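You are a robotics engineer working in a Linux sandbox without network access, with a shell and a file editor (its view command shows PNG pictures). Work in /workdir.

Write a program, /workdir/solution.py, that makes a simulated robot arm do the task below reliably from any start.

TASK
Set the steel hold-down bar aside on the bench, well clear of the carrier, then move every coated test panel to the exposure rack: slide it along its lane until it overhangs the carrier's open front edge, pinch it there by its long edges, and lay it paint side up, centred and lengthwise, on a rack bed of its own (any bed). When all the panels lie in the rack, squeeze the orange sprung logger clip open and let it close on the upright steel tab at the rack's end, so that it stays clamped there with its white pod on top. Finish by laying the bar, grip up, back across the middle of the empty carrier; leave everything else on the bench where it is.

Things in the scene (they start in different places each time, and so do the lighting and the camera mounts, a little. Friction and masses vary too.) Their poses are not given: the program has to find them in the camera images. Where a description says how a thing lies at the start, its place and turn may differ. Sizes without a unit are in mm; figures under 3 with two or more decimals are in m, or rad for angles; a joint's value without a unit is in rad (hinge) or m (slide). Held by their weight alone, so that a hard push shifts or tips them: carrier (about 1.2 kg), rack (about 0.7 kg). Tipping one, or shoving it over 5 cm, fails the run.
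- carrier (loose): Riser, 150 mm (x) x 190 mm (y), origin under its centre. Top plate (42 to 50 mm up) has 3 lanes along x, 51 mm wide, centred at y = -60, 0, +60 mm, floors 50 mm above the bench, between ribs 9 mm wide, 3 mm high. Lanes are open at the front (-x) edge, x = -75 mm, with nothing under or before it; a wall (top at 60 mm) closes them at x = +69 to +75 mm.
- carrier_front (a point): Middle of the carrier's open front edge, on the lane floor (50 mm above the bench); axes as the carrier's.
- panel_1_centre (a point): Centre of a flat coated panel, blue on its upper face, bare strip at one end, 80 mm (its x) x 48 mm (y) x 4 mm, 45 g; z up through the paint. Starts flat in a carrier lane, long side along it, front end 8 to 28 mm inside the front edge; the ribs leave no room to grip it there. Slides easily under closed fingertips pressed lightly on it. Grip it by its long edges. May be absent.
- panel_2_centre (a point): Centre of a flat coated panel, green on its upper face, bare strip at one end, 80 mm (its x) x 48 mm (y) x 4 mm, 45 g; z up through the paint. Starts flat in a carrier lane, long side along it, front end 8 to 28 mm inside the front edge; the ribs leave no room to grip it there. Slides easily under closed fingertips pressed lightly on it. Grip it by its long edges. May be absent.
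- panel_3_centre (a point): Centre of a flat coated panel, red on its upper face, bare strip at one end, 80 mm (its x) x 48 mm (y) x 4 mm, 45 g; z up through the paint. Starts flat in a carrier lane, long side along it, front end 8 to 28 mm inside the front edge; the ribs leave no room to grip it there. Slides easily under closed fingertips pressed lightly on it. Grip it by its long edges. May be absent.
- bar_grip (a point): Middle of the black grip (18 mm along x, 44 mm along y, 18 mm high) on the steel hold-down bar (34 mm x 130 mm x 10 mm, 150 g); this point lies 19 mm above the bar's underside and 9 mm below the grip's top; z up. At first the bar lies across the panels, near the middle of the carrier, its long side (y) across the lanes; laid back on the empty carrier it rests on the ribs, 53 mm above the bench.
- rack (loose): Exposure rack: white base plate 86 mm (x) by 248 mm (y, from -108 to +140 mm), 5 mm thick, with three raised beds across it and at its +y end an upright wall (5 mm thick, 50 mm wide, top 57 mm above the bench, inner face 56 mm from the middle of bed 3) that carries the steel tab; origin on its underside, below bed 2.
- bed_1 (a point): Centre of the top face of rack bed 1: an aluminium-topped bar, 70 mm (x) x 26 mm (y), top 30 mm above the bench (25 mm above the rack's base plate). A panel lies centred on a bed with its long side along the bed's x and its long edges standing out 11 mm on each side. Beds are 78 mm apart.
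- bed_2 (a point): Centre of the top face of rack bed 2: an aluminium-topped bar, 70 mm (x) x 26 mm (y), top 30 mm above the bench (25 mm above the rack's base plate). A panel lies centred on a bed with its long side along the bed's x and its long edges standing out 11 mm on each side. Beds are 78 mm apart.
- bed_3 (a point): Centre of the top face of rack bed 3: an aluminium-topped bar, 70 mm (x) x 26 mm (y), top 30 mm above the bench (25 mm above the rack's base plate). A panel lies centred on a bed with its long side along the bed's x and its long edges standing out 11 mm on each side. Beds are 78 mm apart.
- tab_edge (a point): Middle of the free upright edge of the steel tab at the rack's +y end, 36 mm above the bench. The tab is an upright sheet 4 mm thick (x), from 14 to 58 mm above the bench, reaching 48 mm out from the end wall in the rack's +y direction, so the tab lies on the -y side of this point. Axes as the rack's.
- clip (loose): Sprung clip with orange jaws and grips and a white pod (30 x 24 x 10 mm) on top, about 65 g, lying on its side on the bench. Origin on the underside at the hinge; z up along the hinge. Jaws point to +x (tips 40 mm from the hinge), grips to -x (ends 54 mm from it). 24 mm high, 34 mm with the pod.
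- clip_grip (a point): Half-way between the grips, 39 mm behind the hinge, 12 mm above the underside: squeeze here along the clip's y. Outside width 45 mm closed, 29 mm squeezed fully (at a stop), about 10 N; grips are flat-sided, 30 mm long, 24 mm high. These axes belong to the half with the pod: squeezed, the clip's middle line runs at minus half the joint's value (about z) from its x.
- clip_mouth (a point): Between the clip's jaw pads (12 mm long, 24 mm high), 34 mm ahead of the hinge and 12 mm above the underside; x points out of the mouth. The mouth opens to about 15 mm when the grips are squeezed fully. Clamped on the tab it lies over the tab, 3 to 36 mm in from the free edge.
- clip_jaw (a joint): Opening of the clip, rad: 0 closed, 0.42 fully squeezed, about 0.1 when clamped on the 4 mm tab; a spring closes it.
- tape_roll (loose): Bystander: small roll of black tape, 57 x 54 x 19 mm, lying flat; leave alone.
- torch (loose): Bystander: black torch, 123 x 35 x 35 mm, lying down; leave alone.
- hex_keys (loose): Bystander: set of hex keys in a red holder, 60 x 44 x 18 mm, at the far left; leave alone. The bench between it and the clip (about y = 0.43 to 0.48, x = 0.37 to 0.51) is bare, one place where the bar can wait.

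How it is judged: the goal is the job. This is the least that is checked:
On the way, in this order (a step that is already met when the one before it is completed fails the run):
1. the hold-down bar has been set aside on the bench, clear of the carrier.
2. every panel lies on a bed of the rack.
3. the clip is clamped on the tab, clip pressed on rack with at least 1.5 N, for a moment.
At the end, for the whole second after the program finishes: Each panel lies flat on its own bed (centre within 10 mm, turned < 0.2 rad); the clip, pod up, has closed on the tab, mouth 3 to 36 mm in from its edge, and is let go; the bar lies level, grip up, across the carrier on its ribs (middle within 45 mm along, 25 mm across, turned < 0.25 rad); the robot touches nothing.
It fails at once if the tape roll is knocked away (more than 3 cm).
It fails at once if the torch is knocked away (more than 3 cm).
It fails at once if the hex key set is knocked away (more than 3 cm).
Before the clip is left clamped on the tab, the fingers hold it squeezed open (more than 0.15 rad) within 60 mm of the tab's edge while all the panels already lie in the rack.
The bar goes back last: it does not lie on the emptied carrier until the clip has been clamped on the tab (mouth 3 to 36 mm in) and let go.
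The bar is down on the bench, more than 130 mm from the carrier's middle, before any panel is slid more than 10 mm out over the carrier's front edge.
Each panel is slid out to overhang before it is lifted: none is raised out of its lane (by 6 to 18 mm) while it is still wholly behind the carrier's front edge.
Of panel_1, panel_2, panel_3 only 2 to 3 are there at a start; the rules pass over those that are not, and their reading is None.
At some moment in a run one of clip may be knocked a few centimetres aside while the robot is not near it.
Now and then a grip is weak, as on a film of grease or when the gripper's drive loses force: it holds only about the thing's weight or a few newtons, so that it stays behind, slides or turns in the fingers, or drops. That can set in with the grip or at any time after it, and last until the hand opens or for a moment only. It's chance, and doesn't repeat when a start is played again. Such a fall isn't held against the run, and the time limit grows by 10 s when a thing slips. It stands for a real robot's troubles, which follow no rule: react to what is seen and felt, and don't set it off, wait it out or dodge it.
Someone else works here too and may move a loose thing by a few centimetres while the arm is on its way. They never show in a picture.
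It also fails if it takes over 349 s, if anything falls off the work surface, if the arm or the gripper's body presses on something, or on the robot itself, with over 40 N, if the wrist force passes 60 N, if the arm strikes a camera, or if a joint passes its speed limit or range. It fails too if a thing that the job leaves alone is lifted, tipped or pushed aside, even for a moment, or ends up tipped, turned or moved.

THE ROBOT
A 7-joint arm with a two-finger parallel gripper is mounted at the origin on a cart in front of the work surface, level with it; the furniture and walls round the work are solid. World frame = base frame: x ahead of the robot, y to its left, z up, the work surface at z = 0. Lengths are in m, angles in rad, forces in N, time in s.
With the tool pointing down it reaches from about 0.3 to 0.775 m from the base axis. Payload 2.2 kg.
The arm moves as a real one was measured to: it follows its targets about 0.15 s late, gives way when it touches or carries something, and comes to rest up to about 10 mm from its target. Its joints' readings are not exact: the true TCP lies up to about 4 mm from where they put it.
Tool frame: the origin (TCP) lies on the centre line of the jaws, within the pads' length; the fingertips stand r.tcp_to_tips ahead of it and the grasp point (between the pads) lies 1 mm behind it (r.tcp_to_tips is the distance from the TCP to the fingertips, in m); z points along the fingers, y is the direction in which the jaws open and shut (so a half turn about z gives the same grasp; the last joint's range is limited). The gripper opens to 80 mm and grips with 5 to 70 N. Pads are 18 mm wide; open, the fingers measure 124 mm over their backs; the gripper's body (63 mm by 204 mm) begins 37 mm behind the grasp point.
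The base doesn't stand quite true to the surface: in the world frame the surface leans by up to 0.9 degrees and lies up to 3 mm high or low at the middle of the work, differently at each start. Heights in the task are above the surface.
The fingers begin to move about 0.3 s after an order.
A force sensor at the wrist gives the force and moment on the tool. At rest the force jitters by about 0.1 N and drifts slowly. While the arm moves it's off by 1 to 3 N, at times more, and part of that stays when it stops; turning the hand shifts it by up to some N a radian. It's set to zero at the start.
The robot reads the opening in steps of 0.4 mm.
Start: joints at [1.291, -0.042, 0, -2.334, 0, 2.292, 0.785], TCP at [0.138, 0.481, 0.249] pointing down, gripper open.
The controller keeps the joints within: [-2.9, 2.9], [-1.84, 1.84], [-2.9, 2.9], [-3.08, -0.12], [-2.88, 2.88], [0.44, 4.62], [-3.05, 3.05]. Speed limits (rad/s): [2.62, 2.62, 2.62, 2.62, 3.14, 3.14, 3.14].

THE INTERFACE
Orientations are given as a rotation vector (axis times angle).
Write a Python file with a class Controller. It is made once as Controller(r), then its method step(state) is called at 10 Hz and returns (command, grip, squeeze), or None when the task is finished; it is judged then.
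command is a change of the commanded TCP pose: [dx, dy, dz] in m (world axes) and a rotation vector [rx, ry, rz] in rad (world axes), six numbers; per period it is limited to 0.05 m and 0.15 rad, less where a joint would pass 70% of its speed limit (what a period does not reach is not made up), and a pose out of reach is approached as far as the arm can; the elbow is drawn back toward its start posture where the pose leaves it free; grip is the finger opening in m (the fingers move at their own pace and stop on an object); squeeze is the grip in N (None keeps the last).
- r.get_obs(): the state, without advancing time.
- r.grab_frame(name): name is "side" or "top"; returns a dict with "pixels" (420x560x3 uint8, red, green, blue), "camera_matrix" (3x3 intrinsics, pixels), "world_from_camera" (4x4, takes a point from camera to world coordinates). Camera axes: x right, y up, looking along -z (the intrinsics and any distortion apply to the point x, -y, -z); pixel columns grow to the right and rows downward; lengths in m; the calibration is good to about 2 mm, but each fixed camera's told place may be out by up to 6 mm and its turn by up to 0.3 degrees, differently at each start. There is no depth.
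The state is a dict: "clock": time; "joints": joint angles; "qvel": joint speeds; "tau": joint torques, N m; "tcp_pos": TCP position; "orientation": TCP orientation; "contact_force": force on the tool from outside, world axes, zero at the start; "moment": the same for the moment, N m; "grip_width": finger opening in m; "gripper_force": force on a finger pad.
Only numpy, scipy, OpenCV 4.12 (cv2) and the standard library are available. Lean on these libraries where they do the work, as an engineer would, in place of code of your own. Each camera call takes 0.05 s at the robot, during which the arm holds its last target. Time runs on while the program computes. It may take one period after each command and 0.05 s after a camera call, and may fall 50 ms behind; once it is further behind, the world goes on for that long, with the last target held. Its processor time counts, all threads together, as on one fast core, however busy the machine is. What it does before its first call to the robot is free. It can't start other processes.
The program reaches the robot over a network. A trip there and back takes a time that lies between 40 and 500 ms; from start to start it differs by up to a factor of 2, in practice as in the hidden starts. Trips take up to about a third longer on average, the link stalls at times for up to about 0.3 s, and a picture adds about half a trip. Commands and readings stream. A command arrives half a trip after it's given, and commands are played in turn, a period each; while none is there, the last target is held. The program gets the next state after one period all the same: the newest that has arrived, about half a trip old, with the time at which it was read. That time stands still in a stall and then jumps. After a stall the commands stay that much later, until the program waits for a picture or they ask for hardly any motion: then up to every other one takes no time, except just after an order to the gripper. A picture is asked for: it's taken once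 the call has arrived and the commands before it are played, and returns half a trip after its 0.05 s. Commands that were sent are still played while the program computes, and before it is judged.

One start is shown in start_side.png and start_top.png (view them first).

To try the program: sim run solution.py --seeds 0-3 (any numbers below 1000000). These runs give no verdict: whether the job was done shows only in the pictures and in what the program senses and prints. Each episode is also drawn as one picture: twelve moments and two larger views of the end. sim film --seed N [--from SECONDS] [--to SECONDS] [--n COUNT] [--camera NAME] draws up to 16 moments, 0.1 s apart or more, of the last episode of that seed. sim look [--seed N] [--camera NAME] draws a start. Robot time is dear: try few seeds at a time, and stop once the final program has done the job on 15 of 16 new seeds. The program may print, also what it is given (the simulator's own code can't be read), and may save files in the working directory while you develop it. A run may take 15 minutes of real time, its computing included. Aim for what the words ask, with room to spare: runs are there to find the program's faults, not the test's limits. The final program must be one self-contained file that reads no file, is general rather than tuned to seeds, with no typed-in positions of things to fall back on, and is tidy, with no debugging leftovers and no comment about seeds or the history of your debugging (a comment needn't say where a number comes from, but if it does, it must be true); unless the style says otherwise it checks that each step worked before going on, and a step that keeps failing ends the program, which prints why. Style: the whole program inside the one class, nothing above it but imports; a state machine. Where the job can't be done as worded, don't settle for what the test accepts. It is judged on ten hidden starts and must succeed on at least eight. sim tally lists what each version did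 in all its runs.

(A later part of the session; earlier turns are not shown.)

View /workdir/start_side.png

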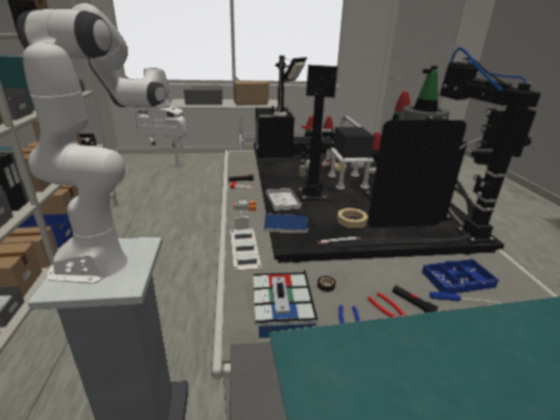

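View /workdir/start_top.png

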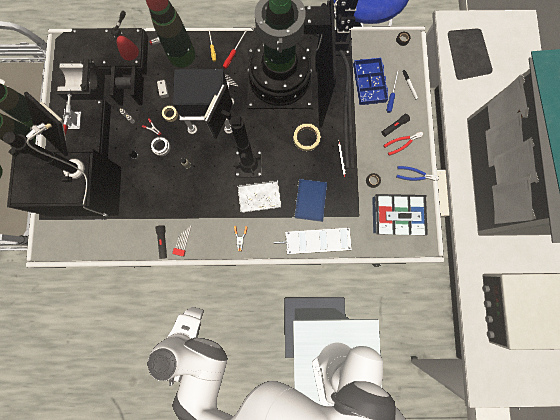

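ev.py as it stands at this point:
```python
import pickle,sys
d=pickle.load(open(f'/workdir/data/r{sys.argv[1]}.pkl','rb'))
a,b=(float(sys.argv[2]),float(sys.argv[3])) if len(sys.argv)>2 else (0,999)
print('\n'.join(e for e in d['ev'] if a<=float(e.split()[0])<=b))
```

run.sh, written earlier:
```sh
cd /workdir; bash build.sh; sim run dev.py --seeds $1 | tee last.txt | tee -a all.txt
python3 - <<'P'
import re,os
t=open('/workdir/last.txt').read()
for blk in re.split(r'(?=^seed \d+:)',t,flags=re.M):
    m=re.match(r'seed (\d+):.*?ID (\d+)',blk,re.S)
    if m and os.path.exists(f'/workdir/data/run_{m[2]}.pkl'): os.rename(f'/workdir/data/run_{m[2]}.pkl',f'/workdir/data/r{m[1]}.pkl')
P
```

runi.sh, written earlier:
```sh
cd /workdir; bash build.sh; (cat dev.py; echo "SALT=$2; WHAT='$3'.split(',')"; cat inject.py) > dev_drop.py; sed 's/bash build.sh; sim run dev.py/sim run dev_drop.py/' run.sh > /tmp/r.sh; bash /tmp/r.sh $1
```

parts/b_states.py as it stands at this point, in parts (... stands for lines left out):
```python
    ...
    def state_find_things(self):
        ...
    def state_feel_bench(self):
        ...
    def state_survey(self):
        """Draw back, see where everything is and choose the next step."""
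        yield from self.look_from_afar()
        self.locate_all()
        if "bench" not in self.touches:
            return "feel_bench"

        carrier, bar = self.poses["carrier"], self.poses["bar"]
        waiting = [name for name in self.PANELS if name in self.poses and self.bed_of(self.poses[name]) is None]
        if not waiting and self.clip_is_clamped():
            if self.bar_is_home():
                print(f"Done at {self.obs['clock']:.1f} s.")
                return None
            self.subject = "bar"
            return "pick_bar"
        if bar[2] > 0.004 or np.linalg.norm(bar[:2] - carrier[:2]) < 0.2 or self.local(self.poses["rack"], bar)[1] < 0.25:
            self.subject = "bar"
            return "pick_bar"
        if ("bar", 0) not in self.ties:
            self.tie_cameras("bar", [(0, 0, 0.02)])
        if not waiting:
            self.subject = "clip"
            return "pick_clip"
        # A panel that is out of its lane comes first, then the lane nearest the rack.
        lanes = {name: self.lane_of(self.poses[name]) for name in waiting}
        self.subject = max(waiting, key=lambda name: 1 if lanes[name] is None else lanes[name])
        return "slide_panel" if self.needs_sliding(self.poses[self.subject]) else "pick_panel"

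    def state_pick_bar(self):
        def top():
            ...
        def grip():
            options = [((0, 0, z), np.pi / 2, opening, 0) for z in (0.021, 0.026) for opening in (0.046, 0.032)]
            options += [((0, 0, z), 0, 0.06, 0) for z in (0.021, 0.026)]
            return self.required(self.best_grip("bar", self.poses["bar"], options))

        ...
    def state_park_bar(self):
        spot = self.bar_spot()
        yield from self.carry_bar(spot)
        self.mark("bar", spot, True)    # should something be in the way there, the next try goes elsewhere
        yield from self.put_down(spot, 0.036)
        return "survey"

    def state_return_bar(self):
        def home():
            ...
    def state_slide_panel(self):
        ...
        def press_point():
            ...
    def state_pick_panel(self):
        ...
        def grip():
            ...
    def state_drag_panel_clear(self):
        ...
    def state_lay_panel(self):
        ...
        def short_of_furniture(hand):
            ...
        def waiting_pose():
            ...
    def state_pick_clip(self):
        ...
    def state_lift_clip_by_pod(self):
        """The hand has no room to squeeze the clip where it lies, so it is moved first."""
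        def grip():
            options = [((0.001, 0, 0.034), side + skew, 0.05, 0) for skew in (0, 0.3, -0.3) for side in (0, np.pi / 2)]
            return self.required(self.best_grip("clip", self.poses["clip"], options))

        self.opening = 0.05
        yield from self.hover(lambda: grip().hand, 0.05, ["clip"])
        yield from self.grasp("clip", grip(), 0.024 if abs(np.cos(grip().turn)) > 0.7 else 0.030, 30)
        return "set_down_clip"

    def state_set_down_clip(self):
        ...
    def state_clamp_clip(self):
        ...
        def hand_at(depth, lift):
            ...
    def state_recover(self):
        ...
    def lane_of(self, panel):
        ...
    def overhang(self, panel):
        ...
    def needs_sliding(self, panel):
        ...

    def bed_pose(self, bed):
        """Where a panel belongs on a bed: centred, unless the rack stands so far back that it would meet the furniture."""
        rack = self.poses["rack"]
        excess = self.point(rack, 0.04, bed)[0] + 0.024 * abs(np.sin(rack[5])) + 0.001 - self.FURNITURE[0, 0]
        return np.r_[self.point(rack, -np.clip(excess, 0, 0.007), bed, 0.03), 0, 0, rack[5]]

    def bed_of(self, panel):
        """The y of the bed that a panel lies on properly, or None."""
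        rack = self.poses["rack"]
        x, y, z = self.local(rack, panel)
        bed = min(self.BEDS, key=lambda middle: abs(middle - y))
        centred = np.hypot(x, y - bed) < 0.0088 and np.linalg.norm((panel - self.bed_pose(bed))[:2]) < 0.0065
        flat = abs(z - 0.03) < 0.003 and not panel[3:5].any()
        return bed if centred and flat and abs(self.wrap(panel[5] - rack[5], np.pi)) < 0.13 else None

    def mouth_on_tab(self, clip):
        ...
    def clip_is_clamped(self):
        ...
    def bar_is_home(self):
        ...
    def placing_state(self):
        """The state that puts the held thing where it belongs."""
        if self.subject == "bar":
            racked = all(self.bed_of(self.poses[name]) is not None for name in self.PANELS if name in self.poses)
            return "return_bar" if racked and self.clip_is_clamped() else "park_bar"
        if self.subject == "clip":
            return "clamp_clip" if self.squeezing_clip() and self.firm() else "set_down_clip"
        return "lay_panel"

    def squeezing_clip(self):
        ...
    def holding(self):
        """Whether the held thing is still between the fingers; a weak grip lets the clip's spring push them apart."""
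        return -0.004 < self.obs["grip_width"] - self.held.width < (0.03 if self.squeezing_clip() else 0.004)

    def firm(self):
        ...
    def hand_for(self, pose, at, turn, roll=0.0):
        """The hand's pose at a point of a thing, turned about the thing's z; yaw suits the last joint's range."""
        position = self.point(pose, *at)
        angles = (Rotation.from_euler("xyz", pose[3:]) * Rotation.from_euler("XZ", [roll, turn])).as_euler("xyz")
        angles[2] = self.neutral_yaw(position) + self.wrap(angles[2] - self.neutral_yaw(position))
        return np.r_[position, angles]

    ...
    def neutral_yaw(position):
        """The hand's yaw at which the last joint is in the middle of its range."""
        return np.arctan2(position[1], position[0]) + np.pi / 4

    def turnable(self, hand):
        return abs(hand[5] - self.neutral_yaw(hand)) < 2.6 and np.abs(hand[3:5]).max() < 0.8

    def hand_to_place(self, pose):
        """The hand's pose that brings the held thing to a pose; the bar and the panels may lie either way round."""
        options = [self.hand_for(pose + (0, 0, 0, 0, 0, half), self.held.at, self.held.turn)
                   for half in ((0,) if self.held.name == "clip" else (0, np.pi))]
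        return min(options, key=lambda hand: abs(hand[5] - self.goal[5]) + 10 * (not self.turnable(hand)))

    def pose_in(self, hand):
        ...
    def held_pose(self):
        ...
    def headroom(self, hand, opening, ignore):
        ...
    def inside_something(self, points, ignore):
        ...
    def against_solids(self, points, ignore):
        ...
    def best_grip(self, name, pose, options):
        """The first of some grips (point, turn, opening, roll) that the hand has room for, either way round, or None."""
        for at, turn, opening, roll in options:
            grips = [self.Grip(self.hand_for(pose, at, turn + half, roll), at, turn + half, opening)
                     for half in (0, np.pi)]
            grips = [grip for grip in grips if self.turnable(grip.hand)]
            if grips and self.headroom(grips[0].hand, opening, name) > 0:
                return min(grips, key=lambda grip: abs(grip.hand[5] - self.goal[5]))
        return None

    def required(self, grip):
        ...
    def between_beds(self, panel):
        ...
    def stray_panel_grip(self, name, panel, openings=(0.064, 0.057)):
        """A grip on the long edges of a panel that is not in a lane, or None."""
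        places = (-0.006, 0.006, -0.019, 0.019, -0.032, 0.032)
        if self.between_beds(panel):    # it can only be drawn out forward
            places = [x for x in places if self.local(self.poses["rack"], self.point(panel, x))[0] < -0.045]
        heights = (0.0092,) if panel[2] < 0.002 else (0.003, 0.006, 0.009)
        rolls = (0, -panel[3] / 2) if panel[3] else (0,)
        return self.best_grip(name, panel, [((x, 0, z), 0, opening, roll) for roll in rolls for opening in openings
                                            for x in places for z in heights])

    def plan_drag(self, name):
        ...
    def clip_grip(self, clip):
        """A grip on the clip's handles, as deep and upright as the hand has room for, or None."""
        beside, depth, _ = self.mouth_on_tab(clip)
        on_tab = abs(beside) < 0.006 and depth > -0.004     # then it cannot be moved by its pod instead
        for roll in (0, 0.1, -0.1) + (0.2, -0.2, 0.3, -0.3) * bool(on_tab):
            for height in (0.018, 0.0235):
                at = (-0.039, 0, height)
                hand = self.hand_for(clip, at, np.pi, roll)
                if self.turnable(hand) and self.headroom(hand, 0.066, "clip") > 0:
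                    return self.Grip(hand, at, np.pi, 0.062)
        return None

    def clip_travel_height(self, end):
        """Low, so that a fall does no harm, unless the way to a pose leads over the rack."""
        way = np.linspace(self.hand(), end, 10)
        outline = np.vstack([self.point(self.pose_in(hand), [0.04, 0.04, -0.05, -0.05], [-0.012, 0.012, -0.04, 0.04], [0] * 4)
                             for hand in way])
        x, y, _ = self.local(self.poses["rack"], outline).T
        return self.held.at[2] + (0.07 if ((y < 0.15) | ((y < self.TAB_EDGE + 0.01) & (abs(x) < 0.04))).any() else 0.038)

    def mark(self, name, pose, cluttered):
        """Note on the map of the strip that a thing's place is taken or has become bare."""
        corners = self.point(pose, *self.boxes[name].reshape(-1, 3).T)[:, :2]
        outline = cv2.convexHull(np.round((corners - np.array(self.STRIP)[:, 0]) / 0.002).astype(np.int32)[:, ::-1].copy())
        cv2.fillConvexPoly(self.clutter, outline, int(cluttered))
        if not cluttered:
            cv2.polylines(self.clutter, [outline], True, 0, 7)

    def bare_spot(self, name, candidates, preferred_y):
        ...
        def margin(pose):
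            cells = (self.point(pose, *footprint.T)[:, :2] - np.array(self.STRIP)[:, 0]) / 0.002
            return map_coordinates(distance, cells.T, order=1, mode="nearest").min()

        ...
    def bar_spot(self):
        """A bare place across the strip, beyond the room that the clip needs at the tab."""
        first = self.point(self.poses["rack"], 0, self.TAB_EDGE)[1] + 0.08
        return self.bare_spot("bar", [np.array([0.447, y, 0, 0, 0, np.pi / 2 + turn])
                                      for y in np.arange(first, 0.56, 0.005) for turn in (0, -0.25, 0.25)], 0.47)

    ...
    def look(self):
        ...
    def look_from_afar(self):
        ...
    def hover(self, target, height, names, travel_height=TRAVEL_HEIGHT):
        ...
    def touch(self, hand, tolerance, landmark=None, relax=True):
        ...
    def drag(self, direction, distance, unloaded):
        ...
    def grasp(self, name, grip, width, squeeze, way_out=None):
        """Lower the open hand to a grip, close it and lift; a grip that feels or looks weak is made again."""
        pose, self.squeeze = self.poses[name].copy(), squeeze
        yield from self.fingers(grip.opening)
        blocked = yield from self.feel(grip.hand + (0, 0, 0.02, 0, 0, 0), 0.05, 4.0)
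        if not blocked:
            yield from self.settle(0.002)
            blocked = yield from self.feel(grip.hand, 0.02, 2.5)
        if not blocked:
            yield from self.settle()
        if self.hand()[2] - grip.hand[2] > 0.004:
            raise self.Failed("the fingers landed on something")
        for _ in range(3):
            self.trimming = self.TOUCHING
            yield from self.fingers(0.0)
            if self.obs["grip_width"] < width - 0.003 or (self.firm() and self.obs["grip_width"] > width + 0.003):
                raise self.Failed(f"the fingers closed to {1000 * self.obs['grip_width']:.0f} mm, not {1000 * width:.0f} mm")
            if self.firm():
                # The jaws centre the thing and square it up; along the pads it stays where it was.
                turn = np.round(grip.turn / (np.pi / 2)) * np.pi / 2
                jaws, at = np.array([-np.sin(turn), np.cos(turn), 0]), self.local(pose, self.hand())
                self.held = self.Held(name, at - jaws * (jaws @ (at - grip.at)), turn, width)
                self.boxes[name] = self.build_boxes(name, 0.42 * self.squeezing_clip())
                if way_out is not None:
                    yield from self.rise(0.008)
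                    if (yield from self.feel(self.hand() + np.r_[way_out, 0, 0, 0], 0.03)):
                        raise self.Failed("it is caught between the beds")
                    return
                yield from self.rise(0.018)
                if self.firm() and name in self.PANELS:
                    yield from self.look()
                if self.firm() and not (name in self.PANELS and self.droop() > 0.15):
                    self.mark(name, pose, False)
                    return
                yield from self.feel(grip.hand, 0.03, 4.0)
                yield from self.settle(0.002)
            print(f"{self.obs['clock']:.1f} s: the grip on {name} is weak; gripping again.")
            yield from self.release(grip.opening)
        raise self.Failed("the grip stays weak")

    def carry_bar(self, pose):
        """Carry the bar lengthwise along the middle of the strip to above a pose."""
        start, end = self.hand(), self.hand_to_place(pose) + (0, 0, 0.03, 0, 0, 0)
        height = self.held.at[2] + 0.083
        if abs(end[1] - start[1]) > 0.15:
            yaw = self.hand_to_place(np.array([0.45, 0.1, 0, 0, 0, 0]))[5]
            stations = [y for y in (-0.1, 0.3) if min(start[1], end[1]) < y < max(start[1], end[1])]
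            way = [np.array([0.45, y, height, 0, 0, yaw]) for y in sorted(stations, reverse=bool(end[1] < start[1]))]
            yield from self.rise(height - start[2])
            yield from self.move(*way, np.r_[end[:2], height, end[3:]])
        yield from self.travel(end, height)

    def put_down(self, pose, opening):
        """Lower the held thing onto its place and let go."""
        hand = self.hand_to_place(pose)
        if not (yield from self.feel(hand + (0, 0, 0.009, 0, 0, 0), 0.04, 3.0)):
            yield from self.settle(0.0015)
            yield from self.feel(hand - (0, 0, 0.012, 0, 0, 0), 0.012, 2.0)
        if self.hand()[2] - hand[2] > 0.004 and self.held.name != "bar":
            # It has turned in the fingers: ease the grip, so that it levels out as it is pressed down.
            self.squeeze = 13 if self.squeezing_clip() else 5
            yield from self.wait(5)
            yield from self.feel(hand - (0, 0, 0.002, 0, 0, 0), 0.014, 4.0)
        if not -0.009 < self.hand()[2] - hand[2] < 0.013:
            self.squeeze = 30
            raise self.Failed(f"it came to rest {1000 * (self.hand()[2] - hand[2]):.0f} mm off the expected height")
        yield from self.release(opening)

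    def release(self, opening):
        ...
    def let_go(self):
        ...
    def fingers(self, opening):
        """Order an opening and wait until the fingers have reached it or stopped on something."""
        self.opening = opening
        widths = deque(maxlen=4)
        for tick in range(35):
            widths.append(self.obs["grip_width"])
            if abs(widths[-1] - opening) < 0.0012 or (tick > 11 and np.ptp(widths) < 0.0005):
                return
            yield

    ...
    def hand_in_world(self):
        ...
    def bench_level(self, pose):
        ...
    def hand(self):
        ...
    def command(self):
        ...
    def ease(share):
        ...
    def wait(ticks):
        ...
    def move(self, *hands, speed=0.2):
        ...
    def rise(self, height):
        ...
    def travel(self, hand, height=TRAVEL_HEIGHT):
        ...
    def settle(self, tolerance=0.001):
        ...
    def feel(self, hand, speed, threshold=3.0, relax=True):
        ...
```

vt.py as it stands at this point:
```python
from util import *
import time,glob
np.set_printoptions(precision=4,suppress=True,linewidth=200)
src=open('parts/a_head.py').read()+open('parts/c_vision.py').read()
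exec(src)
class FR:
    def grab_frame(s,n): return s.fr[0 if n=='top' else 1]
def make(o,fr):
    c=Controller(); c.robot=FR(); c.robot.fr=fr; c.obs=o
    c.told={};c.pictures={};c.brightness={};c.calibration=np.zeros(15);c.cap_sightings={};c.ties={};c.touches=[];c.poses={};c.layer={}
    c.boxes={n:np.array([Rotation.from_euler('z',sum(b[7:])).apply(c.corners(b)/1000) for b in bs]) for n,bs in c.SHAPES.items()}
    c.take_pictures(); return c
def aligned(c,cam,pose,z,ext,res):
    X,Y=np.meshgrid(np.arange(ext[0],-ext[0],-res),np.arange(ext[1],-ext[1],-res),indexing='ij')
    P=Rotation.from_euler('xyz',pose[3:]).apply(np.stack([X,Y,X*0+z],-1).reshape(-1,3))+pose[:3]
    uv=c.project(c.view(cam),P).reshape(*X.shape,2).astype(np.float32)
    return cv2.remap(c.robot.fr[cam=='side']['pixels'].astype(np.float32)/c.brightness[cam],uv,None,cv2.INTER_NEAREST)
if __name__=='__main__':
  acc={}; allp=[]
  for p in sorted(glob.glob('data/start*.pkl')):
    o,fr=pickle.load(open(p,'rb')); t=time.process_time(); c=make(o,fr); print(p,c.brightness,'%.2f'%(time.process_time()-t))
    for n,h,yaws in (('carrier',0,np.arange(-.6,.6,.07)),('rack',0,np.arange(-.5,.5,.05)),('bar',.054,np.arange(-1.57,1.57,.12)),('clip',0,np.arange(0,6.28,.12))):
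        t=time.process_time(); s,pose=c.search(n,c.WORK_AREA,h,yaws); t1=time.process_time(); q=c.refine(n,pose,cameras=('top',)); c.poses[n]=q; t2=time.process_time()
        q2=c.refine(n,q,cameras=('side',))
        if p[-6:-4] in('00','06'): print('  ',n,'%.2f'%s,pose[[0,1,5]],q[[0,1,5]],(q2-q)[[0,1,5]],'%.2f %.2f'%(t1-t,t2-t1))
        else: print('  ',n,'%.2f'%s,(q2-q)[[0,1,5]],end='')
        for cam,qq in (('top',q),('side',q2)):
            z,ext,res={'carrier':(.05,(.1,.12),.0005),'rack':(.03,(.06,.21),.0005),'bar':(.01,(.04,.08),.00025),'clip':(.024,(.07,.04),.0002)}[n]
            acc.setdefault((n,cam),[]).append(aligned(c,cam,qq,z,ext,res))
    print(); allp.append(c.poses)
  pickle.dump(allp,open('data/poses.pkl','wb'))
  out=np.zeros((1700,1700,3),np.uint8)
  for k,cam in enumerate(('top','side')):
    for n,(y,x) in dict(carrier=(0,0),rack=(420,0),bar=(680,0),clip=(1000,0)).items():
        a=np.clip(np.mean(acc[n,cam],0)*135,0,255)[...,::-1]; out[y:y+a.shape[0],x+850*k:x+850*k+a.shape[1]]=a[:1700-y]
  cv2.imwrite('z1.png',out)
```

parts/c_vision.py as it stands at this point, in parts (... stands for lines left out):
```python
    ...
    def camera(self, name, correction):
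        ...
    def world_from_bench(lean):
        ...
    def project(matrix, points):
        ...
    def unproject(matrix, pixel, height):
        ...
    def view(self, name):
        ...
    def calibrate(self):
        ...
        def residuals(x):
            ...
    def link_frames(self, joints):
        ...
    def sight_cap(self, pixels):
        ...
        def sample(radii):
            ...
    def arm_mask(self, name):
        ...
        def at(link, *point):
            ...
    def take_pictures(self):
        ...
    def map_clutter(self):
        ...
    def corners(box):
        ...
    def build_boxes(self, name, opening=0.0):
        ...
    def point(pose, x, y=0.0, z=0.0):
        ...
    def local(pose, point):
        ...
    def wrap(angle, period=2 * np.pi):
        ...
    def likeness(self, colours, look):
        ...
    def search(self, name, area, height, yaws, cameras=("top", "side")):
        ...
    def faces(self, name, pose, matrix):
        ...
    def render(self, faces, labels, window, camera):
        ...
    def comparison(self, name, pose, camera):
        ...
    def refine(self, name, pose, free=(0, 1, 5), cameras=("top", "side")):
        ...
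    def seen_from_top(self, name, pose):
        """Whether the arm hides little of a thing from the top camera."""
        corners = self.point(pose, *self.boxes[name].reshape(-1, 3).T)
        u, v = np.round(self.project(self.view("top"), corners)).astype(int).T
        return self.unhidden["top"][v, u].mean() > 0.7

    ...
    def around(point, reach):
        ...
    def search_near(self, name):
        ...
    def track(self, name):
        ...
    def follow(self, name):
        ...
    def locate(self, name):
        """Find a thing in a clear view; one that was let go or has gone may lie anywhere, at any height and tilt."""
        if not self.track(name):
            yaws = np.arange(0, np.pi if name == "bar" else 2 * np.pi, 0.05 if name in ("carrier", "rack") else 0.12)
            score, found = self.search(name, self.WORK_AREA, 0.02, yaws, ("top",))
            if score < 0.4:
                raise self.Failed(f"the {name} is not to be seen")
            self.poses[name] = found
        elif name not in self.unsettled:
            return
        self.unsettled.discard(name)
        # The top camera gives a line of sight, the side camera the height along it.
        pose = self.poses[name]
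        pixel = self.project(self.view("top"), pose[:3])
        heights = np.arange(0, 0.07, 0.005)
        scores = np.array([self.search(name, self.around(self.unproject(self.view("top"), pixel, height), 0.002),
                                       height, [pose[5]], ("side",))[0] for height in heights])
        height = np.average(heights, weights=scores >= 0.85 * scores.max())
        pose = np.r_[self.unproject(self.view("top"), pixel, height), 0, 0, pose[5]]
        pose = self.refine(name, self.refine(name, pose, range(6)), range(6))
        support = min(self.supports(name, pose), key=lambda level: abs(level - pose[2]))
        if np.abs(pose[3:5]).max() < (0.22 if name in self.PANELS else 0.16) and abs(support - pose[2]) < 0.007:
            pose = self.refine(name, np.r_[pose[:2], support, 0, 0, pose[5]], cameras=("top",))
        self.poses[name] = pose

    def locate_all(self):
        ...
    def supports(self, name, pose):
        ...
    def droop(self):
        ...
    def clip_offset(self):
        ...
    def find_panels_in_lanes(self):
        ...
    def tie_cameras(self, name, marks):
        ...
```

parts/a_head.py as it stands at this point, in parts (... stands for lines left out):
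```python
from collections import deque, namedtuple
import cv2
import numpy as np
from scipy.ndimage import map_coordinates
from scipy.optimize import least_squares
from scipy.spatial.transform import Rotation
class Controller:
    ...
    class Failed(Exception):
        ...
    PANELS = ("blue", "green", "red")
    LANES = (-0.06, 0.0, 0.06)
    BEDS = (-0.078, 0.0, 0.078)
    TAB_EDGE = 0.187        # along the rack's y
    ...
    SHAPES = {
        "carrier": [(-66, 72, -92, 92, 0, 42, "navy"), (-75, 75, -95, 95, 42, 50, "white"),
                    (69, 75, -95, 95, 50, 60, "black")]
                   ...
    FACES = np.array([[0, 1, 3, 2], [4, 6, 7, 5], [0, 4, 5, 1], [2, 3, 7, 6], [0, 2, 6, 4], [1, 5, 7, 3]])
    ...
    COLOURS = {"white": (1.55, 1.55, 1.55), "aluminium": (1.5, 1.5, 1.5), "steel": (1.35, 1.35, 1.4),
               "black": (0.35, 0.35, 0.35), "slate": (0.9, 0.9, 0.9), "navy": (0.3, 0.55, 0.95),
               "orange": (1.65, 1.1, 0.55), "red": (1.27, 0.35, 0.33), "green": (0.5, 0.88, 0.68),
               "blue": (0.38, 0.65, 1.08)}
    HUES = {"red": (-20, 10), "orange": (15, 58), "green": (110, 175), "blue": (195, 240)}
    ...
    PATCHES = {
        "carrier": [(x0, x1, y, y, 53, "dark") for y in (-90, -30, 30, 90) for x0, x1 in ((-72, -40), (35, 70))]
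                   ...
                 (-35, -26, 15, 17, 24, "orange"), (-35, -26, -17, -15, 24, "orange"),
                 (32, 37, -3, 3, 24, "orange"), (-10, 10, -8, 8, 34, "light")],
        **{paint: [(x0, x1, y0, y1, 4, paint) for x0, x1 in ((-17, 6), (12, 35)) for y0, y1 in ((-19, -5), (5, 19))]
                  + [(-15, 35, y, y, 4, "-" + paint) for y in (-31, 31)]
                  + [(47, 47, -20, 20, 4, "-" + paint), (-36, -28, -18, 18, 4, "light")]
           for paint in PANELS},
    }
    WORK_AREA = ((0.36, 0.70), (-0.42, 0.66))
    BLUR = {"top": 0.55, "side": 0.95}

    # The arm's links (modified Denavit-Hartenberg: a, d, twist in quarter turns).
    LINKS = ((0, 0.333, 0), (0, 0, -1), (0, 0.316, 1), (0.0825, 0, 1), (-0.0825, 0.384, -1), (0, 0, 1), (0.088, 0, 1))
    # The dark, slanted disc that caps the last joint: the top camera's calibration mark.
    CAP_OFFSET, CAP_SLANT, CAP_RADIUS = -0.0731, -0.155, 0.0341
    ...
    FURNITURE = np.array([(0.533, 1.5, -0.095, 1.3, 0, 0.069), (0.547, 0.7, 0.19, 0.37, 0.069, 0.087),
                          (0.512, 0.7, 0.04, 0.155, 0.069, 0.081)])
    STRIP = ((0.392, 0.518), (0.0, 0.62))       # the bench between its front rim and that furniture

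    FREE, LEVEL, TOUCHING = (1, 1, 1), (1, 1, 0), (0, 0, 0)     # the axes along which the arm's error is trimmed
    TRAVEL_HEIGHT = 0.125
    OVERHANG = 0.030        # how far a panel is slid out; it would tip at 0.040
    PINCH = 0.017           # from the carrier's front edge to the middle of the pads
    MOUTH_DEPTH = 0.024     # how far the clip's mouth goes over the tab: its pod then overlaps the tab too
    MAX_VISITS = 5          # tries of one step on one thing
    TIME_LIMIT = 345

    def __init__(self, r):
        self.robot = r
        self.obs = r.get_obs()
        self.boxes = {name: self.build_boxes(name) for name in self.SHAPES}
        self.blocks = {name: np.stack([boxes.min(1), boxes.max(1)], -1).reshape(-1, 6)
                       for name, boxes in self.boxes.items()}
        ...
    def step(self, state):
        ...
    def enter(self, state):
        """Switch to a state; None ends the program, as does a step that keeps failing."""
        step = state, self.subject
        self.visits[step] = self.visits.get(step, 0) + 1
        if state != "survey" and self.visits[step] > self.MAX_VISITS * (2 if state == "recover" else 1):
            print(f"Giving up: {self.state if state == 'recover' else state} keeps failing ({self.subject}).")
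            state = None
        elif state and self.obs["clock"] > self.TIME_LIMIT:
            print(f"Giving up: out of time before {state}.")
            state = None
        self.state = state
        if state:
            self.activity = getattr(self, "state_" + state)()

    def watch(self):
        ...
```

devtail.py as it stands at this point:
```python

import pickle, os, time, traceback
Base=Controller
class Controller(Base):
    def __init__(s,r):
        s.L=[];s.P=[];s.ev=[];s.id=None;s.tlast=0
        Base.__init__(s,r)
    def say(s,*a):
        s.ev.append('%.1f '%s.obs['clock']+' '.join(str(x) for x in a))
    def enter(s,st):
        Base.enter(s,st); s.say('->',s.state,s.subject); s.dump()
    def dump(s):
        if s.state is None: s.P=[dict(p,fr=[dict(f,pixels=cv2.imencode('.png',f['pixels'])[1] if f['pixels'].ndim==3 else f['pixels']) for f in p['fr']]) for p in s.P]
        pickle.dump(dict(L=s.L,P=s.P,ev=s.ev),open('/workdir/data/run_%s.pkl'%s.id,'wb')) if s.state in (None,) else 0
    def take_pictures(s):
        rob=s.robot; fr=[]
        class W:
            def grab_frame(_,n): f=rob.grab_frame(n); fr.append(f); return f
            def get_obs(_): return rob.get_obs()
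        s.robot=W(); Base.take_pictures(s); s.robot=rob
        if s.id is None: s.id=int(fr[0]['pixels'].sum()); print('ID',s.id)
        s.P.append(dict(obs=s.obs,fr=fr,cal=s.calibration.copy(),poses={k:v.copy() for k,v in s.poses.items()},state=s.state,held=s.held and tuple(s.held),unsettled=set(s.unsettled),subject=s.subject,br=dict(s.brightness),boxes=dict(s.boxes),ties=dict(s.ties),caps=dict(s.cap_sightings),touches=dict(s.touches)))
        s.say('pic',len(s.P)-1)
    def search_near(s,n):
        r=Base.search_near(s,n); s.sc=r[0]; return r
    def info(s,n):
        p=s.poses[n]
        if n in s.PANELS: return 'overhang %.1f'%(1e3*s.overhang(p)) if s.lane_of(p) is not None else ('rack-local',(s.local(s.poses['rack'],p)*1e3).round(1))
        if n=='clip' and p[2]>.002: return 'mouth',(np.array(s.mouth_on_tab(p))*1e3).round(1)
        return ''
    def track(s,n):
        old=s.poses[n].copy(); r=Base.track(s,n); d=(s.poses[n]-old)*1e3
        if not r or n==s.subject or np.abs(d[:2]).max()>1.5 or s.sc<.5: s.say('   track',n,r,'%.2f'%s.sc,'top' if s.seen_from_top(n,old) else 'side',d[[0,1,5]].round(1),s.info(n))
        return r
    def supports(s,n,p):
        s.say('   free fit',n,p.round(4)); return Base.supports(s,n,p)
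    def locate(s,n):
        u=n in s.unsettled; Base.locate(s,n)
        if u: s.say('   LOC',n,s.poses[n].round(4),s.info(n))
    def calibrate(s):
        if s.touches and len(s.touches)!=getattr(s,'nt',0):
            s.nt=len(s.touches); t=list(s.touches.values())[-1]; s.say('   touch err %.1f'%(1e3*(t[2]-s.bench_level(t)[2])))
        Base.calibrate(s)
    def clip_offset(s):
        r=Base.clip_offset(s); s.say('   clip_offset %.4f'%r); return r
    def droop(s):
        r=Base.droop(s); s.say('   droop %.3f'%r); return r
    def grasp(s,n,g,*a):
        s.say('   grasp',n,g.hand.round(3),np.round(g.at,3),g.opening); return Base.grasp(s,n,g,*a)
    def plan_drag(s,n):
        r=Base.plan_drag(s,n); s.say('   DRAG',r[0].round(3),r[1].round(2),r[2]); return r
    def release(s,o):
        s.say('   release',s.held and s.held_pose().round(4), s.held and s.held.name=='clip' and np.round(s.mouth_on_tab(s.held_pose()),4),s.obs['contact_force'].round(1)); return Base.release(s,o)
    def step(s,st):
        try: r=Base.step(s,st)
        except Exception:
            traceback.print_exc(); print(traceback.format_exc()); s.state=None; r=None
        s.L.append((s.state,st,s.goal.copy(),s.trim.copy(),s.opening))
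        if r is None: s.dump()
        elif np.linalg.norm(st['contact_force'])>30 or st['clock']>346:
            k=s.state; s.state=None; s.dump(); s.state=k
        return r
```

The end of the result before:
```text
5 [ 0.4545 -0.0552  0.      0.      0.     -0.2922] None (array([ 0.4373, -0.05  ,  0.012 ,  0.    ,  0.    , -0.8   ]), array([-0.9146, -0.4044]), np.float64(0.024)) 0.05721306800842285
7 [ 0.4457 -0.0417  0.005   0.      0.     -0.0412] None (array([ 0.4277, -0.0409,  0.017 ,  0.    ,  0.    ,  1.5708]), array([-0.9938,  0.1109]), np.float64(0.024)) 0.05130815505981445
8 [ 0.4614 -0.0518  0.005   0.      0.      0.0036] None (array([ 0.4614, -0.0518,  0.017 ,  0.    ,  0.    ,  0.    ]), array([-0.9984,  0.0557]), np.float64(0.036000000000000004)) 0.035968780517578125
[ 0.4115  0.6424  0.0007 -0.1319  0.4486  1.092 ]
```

```bash
cd /workdir; python3 - <<'E'
b=open('parts/b_states.py').read()
b=b.replace("def hand_to_place(self, pose):","def hand_to_place(self, pose, near_yaw=None):")
b=b.replace("        return min(options, key=lambda hand: abs(hand[5] - self.goal[5]) + 10","        near_yaw = self.goal[5] if near_yaw is None else near_yaw\n        return min(options, key=lambda hand: abs(hand[5] - near_yaw) + 10")
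a=b.index('        start, end = self.hand(), self.hand_to_place(pose) + (0, 0, 0.03'); e=b.index("    def put_down")
b=b[:a]+'''        start, height = self.hand(), self.held.at[2] + 0.083
        stations = [y for y in (-0.1, 0.3) if min(start[1], pose[1]) < y < max(start[1], pose[1])]
        if stations:
            way = [self.hand_to_place(np.array([0.45, y, 0.083, 0, 0, 0]), np.pi / 3)
                   for y in sorted(stations, key=lambda y: abs(y - start[1]))]
            end = self.hand_to_place(np.r_[pose[:2], 0.083, pose[3:]], way[-1][5])
            yield from self.rise(height - start[2])
            yield from self.move(*way, end)
        yield from self.travel(self.hand_to_place(pose) + (0, 0, 0.03, 0, 0, 0), height)

'''+b[e:]
open('parts/b_states.py','w').write(b)
v=open('parts/c_vision.py').read()
v=v.replace("            if score < 0.4:\n","            if score < (0.4 if name in self.PANELS else 0.55):\n")
open('parts/c_vision.py','w').write(v)
E
sed -i 's/(-0.42, 0.66)/(-0.42, 0.58)/' parts/a_head.py
cat > sm.sh <<'E'
for s in $@; do echo == $s; python3 /workdir/ev.py $s | grep 'INJECT\|LOC\|recover\|DRAG\|False 0\|set_down\|pod' | cut -c1-150; done
E
time bash runi.sh 5-8 0 panel,clip,return; bash sm.sh 5 6 7 8
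```

```text
seed 5: ran (202.8 s, 5.03 s of it while the program computed)
  peaks (forces smoothed over 0.04 s; joint_speed as a share of its limit): {'wrist_N': 13.45, 'joint_speed': 0.44}; upsets: ['clip knocked at 20.5 s']
  printed:
    ID 96891596
    plan {('lay_panel', 2): 6, ('return_bar', 1): 39, ('clamp_clip', 1): 37}
    94.0 s, lay_panel (green): it slipped out of the fingers
    142.7 s, lift_clip_by_pod (clip): the fingers closed to 33 mm, not 30 mm
    155.8 s, lift_clip_by_pod (clip): the fingers closed to 33 mm, not 30 mm
    168.9 s, lift_clip_by_pod (clip): the fingers closed to 33 mm, not 30 mm
    182.0 s, lift_clip_by_pod (clip): the fingers closed to 33 mm, not 30 mm
    195.0 s, lift_clip_by_pod (clip): the fingers closed to 33 mm, not 30 mm
    Giving up: pick_clip keeps failing (clip).
seed 6: ran (223.66 s, 6.15 s of it while the program computed)
  peaks (forces smoothed over 0.04 s; joint_speed as a share of its limit): {'wrist_N': 10.69, 'joint_speed': 0.4}; upsets: ['clip knocked at 7.7 s']
  printed:
    ID 98264703
    plan {('lay_panel', 2): 20, ('clamp_clip', 1): 6}
    101.1 s, lay_panel (green): it slipped out of the fingers
    167.7 s, clamp_clip (clip): it slipped out of the fingers
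    Done at 220.8 s.
seed 7: ran (283.07 s, 7.13 s of it while the program computed)
  peaks (forces smoothed over 0.04 s; joint_speed as a share of its limit): {'wrist_N': 11.79, 'joint_speed': 0.39}; upsets: ['clip knocked at 12.3 s']
  printed:
    ID 95972894
    plan {('lay_panel', 2): 16, ('return_bar', 1): 38, ('clamp_clip', 1): 16}
    108.3 s, lay_panel (green): it slipped out of the fingers
    181.5 s, clamp_clip (clip): it slipped out of the fingers
    250.4 s, return_bar (bar): it slipped out of the fingers
    Done at 280.0 s.
seed 8: ran (252.16 s, 6.7 s of it while the program computed)
  peaks (forces smoothed over 0.04 s; joint_speed as a share of its limit): {'wrist_N': 13.53, 'joint_speed': 0.4}; upsets: ['rack was moved 16 mm at 13.1 s', 'clip knocked at 24.6 s']
  printed:
    ID 91760895
    plan {('lay_panel', 1): 6, ('return_bar', 1): 29, ('clamp_clip', 1): 44}
    68.8 s, lay_panel (red): it slipped out of the fingers
    157.2 s, clamp_clip (clip): it slipped out of the fingers
    220.0 s, return_bar (bar): it slipped out of the fingers
    Done at 249.0 s.
seed 5 drawn, picture: /workdir/pics/film_34_5.png
seed 6 drawn, picture: /workdir/pics/film_34_6.png
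seed 7 drawn, picture: /workdir/pics/film_34_7.png
seed 8 drawn, picture: /workdir/pics/film_34_8.png
4 run
== 5
41.3    LOC bar [ 0.4459  0.4507  0.      0.      0.     -1.317 ] 
73.6    LOC red [ 0.4641  0.0851  0.03    0.      0.     -0.1238] ('rack-local', array([-0.1, -0.7, 30. ]))
92.9 INJECT [ 0.429 -0.186  0.066]
94.0 -> recover green
98.0    LOC green [ 0.4532 -0.0569  0.      0.      0.     -0.2932] ('rack-local', array([   4.1, -143. ,    0. ]))
98.0    DRAG [ 0.436 -0.052  0.012  0.     0.    -0.8  ] [-0.91 -0.41] 0.024
111.0    LOC green [ 0.4313 -0.0708  0.      0.      0.     -0.2356] ('rack-local', array([ -16.1, -159.4,    0. ]))
132.3    LOC green [ 0.4559  0.0082  0.03    0.      0.     -0.1084] ('rack-local', array([ -0. , -77.7,  30. ]))
132.3 -> lift_clip_by_pod clip
142.7 -> recover clip
148.1 -> lift_clip_by_pod clip
155.8 -> recover clip
161.1 -> lift_clip_by_pod clip
168.9 -> recover clip
174.2 -> lift_clip_by_pod clip
182.0 -> recover clip
187.2 -> lift_clip_by_pod clip
195.0 -> recover clip
== 6
42.3    LOC bar [0.4479 0.4713 0.     0.     0.     1.5704] 
77.3    LOC red [0.4288 0.0868 0.03   0.     0.     0.0017] ('rack-local', array([ 1. , 77.1, 30. ]))
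98.9 INJECT [ 0.404 -0.006  0.076]
101.1 -> recover green
105.1    LOC green [ 0.4229  0.0142  0.03    0.      0.     -0.0041] ('rack-local', array([-4.3,  4.6, 30. ]))
136.2    LOC blue [ 0.4275 -0.0695  0.03    0.      0.     -0.0076] ('rack-local', array([  1.1, -79.4,  30. ]))
136.2 -> lift_clip_by_pod clip
147.1 -> set_down_clip clip
156.5    LOC clip [0.4357 0.2724 0.     0.     0.     3.1412] 
166.3 INJECT [0.479 0.276 0.04 ]
167.7 -> recover clip
171.8    LOC clip [ 0.4345  0.2738  0.      0.      0.     -3.0424] 
196.5    LOC clip [ 4.2630e-01  2.0260e-01  3.5300e-02 -1.4300e-02 -1.0000e-04 -1.5641e+00] ('mouth', array([ 0.1, 28.2, 47.3]))
220.8    LOC bar [ 0.5438 -0.2184  0.053   0.      0.      2.9545] 
== 7
44.4    LOC bar [0.4486 0.4576 0.     0.     0.     1.5666] 
82.6    LOC red [ 0.4566 -0.0062  0.03    0.      0.     -0.1322] ('rack-local', array([ 1.4, 78.4, 30. ]))
107.2 INJECT [ 0.432 -0.147  0.068]
108.3 -> recover green
112.1    LOC green [ 0.4419 -0.0789  0.03    0.      0.     -0.1377] ('rack-local', array([-5.2,  4.4, 30. ]))
133.3    LOC green [ 0.4468 -0.0836  0.03    0.      0.     -0.119 ] ('rack-local', array([ 0.2,  0.2, 30. ]))
166.9    LOC blue [ 0.4387 -0.1625  0.03    0.      0.     -0.1588] ('rack-local', array([  1.2, -78.5,  30. ]))
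180.1 INJECT [0.453 0.27  0.06 ]
181.5 -> recover clip
186.9    LOC clip [ 0.4662  0.1672  0.      0.      0.     -1.6191] 
186.9 -> lift_clip_by_pod clip
196.4 -> set_down_clip clip
208.4    LOC clip [ 0.4351  0.1656  0.      0.      0.     -3.1251] 
234.9    LOC clip [ 0.4656  0.1102  0.031  -0.0165 -0.0406 -1.6809] ('mouth', array([-1.4, 24.8, 44.3]))
249.3 INJECT [0.449 0.289 0.106]
250.4 -> recover bar
255.2    track bar False 0.44 top [0. 0. 0.] 
255.2    LOC bar [0.3745 0.0956 0.     0.     0.     0.1559] 
280.0    LOC bar [ 0.572  -0.2429  0.053   0.      0.     -0.2334] 
== 8
43.6    LOC bar [0.4468 0.4671 0.     0.     0.     1.5759] 
67.8 INJECT [ 0.435 -0.192  0.072]
68.8 -> recover red
73.0    LOC red [ 0.4572 -0.0487  0.005   0.      0.     -0.1429] ('rack-local', array([ -0.1, -37.2,   5. ]))
73.0    DRAG [ 0.457 -0.049  0.017  0.     0.     0.   ] [-1.    0.06] 0.036000000000000004
86.5    LOC red [ 0.4209 -0.0469  0.005   0.      0.     -0.1491] ('rack-local', array([-36.3, -37.2,   5. ]))
108.4    LOC red [ 0.4609 -0.012   0.03    0.      0.     -0.0491] ('rack-local', array([ 1.4, -0.2, 30. ]))
139.7    LOC blue [ 0.4556 -0.0903  0.03    0.      0.     -0.0738] ('rack-local', array([  0.1, -78.6,  30. ]))
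155.9 INJECT [0.475 0.27  0.06 ]
157.2 -> recover clip
162.0    LOC clip [ 0.4779  0.2323  0.      0.      0.     -1.6906] 
162.0 -> lift_clip_by_pod clip
171.5 -> set_down_clip clip
182.0    LOC clip [ 0.4251  0.2371  0.      0.      0.     -2.6407] 
206.4    LOC clip [ 0.4684  0.1861  0.0336 -0.0075  0.0319 -1.6154] ('mouth', array([-0. , 23.2, 44.5]))
218.9 INJECT [0.447 0.39  0.105]
220.0 -> recover bar
224.5    track bar False 0.11 top [0. 0. 0.] 
224.5    LOC bar [0.4492 0.3106 0.     0.     0.     2.952 ] 
249.0    LOC bar [ 0.5222 -0.265   0.053   0.      0.      3.0643] 

real	4m29.896s
user	0m0.072s
sys	0m0.041s
```

```bash
cd /workdir; python3 - <<'E'
import re
b=open('parts/b_states.py').read()
def rep(a,c,n=1):
    global b
    assert a in b,a
    b=b.replace(a,c)
rep('''            options = [((0, 0, z), np.pi / 2, opening, 0) for z in (0.021, 0.026) for opening in (0.046, 0.032)]
            options += [((0, 0, z), 0, 0.06, 0) for z in (0.021, 0.026)]
''','''            options = [((0, 0, z), turn, opening, roll) for roll in (0, 0.12, -0.12)
                       for turn, opening in ((np.pi / 2, 0.038), (0, 0.06)) for z in (0.021, 0.026)]
''')
rep("put_down(spot, 0.036)","put_down(spot, 0.034)")
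rep("0.024 if abs(np.cos(grip().turn)) > 0.7 else 0.030, 30)","0.024 if abs(np.cos(grip().turn)) > 0.7 else 0.030, 30)")
rep('''            if self.obs["grip_width"] < width - 0.003 or (self.firm() and self.obs["grip_width"] > width + 0.003):
                raise self.Failed(f"the fingers closed to {1000 * self.obs['grip_width']:.0f} mm, not {1000 * width:.0f} mm")
            if self.firm():
                # The jaws centre the thing and square it up; along the pads it stays where it was.
                turn = np.round(grip.turn / (np.pi / 2)) * np.pi / 2
                jaws, at = np.array([-np.sin(turn), np.cos(turn), 0]), self.local(pose, self.hand())
                self.held = self.Held(name, at - jaws * (jaws @ (at - grip.at)), turn, width)
''','''            closed = self.obs["grip_width"]
            if closed < width - 0.003 or (self.firm() and closed > width + 0.007):
                raise self.Failed(f"the fingers closed to {1000 * closed:.0f} mm, not {1000 * width:.0f} mm")
            if self.firm():
                # The jaws centre the thing and, if they close fully, square it up; along the pads it stays where it was.
                turn = np.round(grip.turn / (np.pi / 2)) * np.pi / 2 if closed < width + 0.0015 else grip.turn
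                jaws, at = np.array([-np.sin(turn), np.cos(turn), 0]), self.local(pose, self.hand())
                self.held = self.Held(name, at - jaws * (jaws @ (at - grip.at)), turn, closed)
''')
rep('return -0.004 < self.obs["grip_width"] - self.held.width','return -0.007 < self.obs["grip_width"] - self.held.width')
rep('Rotation.from_euler("XZ", [roll, turn])','Rotation.from_euler("ZX", [turn, roll])')
rep('''            grips = [grip for grip in grips if self.turnable(grip.hand)]
            if grips and self.headroom(grips[0].hand, opening, name) > 0:
                return min(grips, key=lambda grip: abs(grip.hand[5] - self.goal[5]))
''','''            for grip in sorted(grips, key=lambda grip: abs(grip.hand[5] - self.goal[5])):
                if self.turnable(grip.hand) and self.headroom(grip.hand, opening, name) > 0:
                    return grip
''')
rep('''        rolls = (0, -panel[3] / 2) if panel[3] else (0,)''','''        rolls = (0, panel[3] / 2) if panel[3] else (0,)''')
rep('''                if self.turnable(hand) and self.headroom(hand, 0.066, "clip") > 0:
''','''                fingertips = self.point(hand, [-0.009, 0.009] * 2, [-0.043, -0.043, 0.043, 0.043], [0] * 4)
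                bare = on_tab or not map_coordinates(self.clutter, self.cells(fingertips).T, order=0).any()
                if bare and self.turnable(hand) and self.headroom(hand, 0.066, "clip") > 0:
''')
rep('''    def mark(self''','''    def cells(self, points):
        """Where points lie on the map of the strip."""
        return (points[:, :2] - np.array(self.STRIP)[:, 0]) / 0.002

    def mark(self''')
rep('''        corners = self.point(pose, *self.boxes[name].reshape(-1, 3).T)[:, :2]
        outline = cv2.convexHull(np.round((corners - np.array(self.STRIP)[:, 0]) / 0.002).astype(np.int32)[:, ::-1].copy())
''','''        corners = self.cells(self.point(pose, *self.boxes[name].reshape(-1, 3).T))
        outline = cv2.convexHull(np.round(corners).astype(np.int32)[:, ::-1].copy())
''')
rep('''            cells = (self.point(pose, *footprint.T)[:, :2] - np.array(self.STRIP)[:, 0]) / 0.002
            return map_coordinates(distance, cells.T, order=1, mode="nearest").min()''','''            return map_coordinates(distance, self.cells(self.point(pose, *footprint.T)).T, order=1, mode="nearest").min()''')
rep("self.TAB_EDGE)[1] + 0.08","self.TAB_EDGE)[1] + 0.125")
rep('''        spot = self.bar_spot()
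''','''        self.track("rack")
        spot = self.bar_spot()
''')
rep('''    def bed_of(self, panel):
        """The y of the bed that a panel lies on properly, or None."""
        rack = self.poses["rack"]
''','''    def is_racked(self, name):
        """Whether a panel lies properly on a bed; only a panel that was just laid is held to the tighter limit."""
        rack, panel = self.poses["rack"], self.poses[name]
''')
rep('''        centred = np.hypot(x, y - bed) < 0.0088 and np.linalg.norm((panel - self.bed_pose(bed))[:2]) < 0.0065
''','''        off_aim = np.linalg.norm((panel - self.bed_pose(bed))[:2])
        centred = np.hypot(x, y - bed) < 0.0088 and (name != self.subject or off_aim < 0.006)
''')
rep('''        return bed if centred and flat and abs(self.wrap(panel[5] - rack[5], np.pi)) < 0.13 else None''','''        return centred and flat and abs(self.wrap(panel[5] - rack[5], np.pi)) < (0.12 if name == self.subject else 0.17)''')
rep("name in self.poses and self.bed_of(self.poses[name]) is None]","name in self.poses and not self.is_racked(name)]")
rep("all(self.bed_of(self.poses[name]) is not None for","all(self.is_racked(name) for")
rep('''        widths = deque(maxlen=4)
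        for tick in range(35):
            widths.append(self.obs["grip_width"])
            if abs(widths[-1] - opening) < 0.0012 or (tick > 11 and np.ptp(widths) < 0.0005):
''','''        readings = {}
        for tick in range(35):
            readings[self.obs["clock"]] = self.obs["grip_width"]    # a reading repeats while the link stalls
            widths = list(readings.values())[-4:]
            if abs(widths[-1] - opening) < 0.0012 or (len(readings) > 12 and np.ptp(widths) < 0.0005):
''')
b=b.replace("for tick in range(35):\n            readings","for _ in range(35):\n            readings")
open('parts/b_states.py','w').write(b)
h=open('parts/a_head.py').read()
h=h.replace("    TIME_LIMIT = 345\n","").replace('''        elif state and self.obs["clock"] > self.TIME_LIMIT:
            print(f"Giving up: out of time before {state}.")
            state = None
''','')
open('parts/a_head.py','w').write(h)
v=open('parts/c_vision.py').read()
a='''        u, v = np.round(self.project(self.view("top"), corners)).astype(int).T
        return self.unhidden["top"][v, u].mean() > 0.7'''
assert a in v
v=v.replace(a,'''        return map_coordinates(self.unhidden["top"], self.project(self.view("top"), corners).T[::-1], order=0).mean() > 0.7''')
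open('parts/c_vision.py','w').write(v)
d=open('devtail.py').read()
d=d.replace("        Base.enter(s,st); s.say(","""        if st is None and 'clip' in s.poses:
            q=s.refine('clip',s.refine('clip',s.poses['clip'],range(6)),range(6)); R=s.poses['rack']; C=s.poses['carrier']
            print('END clip mouth',(np.array(s.mouth_on_tab(q))*1e3).round(1),'tilt',q[3:5].round(2),'panels',[((s.local(R,s.poses[n])*1e3).round(1).tolist(),round(float(s.wrap(s.poses[n][5]-R[5],np.pi)),2)) for n in s.PANELS if n in s.poses],'bar',(s.local(C,s.poses['bar'])*1e3).round(1))
        Base.enter(s,st); s.say(""")
open('devtail.py','w').write(d)
E
time bash run.sh 9-12; bash run.sh 5
```

```text
seed 9: ran (163.95 s, 3.52 s of it while the program computed)
  peaks (forces smoothed over 0.04 s; joint_speed as a share of its limit): {'wrist_N': 11.82, 'joint_speed': 0.4}; upsets: ['rack was moved 22 mm at 12.8 s', 'clip knocked at 41.5 s']
  printed:
    ID 98224630
    142.3 s: the grip on bar is weak; gripping again.
    Done at 161.2 s.
    END clip mouth [-0.7 24.2 43.9] tilt [-0.05 -0.03] panels [([-0.5, -78.8, 30.0], -0.03), ([-1.4, 0.2, 30.0], -0.01)] bar [ 0.1  1.  53. ]
seed 10: ran (168.84 s, 4.19 s of it while the program computed)
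  peaks (forces smoothed over 0.04 s; joint_speed as a share of its limit): {'wrist_N': 10.76, 'joint_speed': 0.39}; upsets: ['clip knocked at 49.7 s']
  printed:
    ID 94692683
    148.3 s: the grip on bar is weak; gripping again.
    Done at 166.2 s.
    END clip mouth [-0.7 21.7 42.9] tilt [-0.02  0.1 ] panels [([0.9, -78.5, 30.0], -0.05), ([1.4, 1.1, 30.0], -0.03)] bar [-0.   4.8 53. ]
seed 11: ran (167.1 s, 4.28 s of it while the program computed)
  peaks (forces smoothed over 0.04 s; joint_speed as a share of its limit): {'wrist_N': 11.61, 'joint_speed': 0.4}; upsets: ['clip knocked at 27.2 s']
  printed:
    ID 97841535
    Done at 164.1 s.
    END clip mouth [-0.4 25.6 47.6] tilt [-0.04 -0.09] panels [([1.0, -79.0, 30.0], -0.02), ([1.1, -0.0, 30.0], -0.01)] bar [-0.7  1.  53. ]
seed 12: ran (182.31 s, 4.14 s of it while the program computed)
  peaks (forces smoothed over 0.04 s; joint_speed as a share of its limit): {'wrist_N': 10.01, 'joint_speed': 0.41}; upsets: ['clip knocked at 12.2 s']
  printed:
    ID 93749435
    117.1 s: the grip on clip is weak; gripping again.
    Done at 179.6 s.
    END clip mouth [-0.4 26.3 45.4] tilt [0.01 0.07] panels [([0.4, -78.2, 30.0], -0.04), ([0.2, 0.1, 30.0], -0.02)] bar [ 1.3  1.1 53. ]
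seed 9 drawn, picture: /workdir/pics/film_38_9.png
seed 10 drawn, picture: /workdir/pics/film_38_10.png
seed 11 drawn, picture: /workdir/pics/film_38_11.png
seed 12 drawn, picture: /workdir/pics/film_38_12.png
4 run
seed 5: ran (176.08 s, 4.17 s of it while the program computed)
  peaks (forces smoothed over 0.04 s; joint_speed as a share of its limit): {'wrist_N': 11.55, 'joint_speed': 0.4}; upsets: ['clip knocked at 20.5 s']
  printed:
    ID 96891596
    Done at 173.5 s.
    END clip mouth [-0.6 24.2 41.7] tilt [-0.02  0.07] panels [([-0.2, -77.9, 30.0], -0.02), ([-0.4, -0.1, 30.0], -0.02)] bar [ 0.9  2.  53. ]
seed 5 drawn, picture: /workdir/pics/film_39_5.png
1 run

real	2m36.344s
user	0m0.057s
sys	0m0.027s
```

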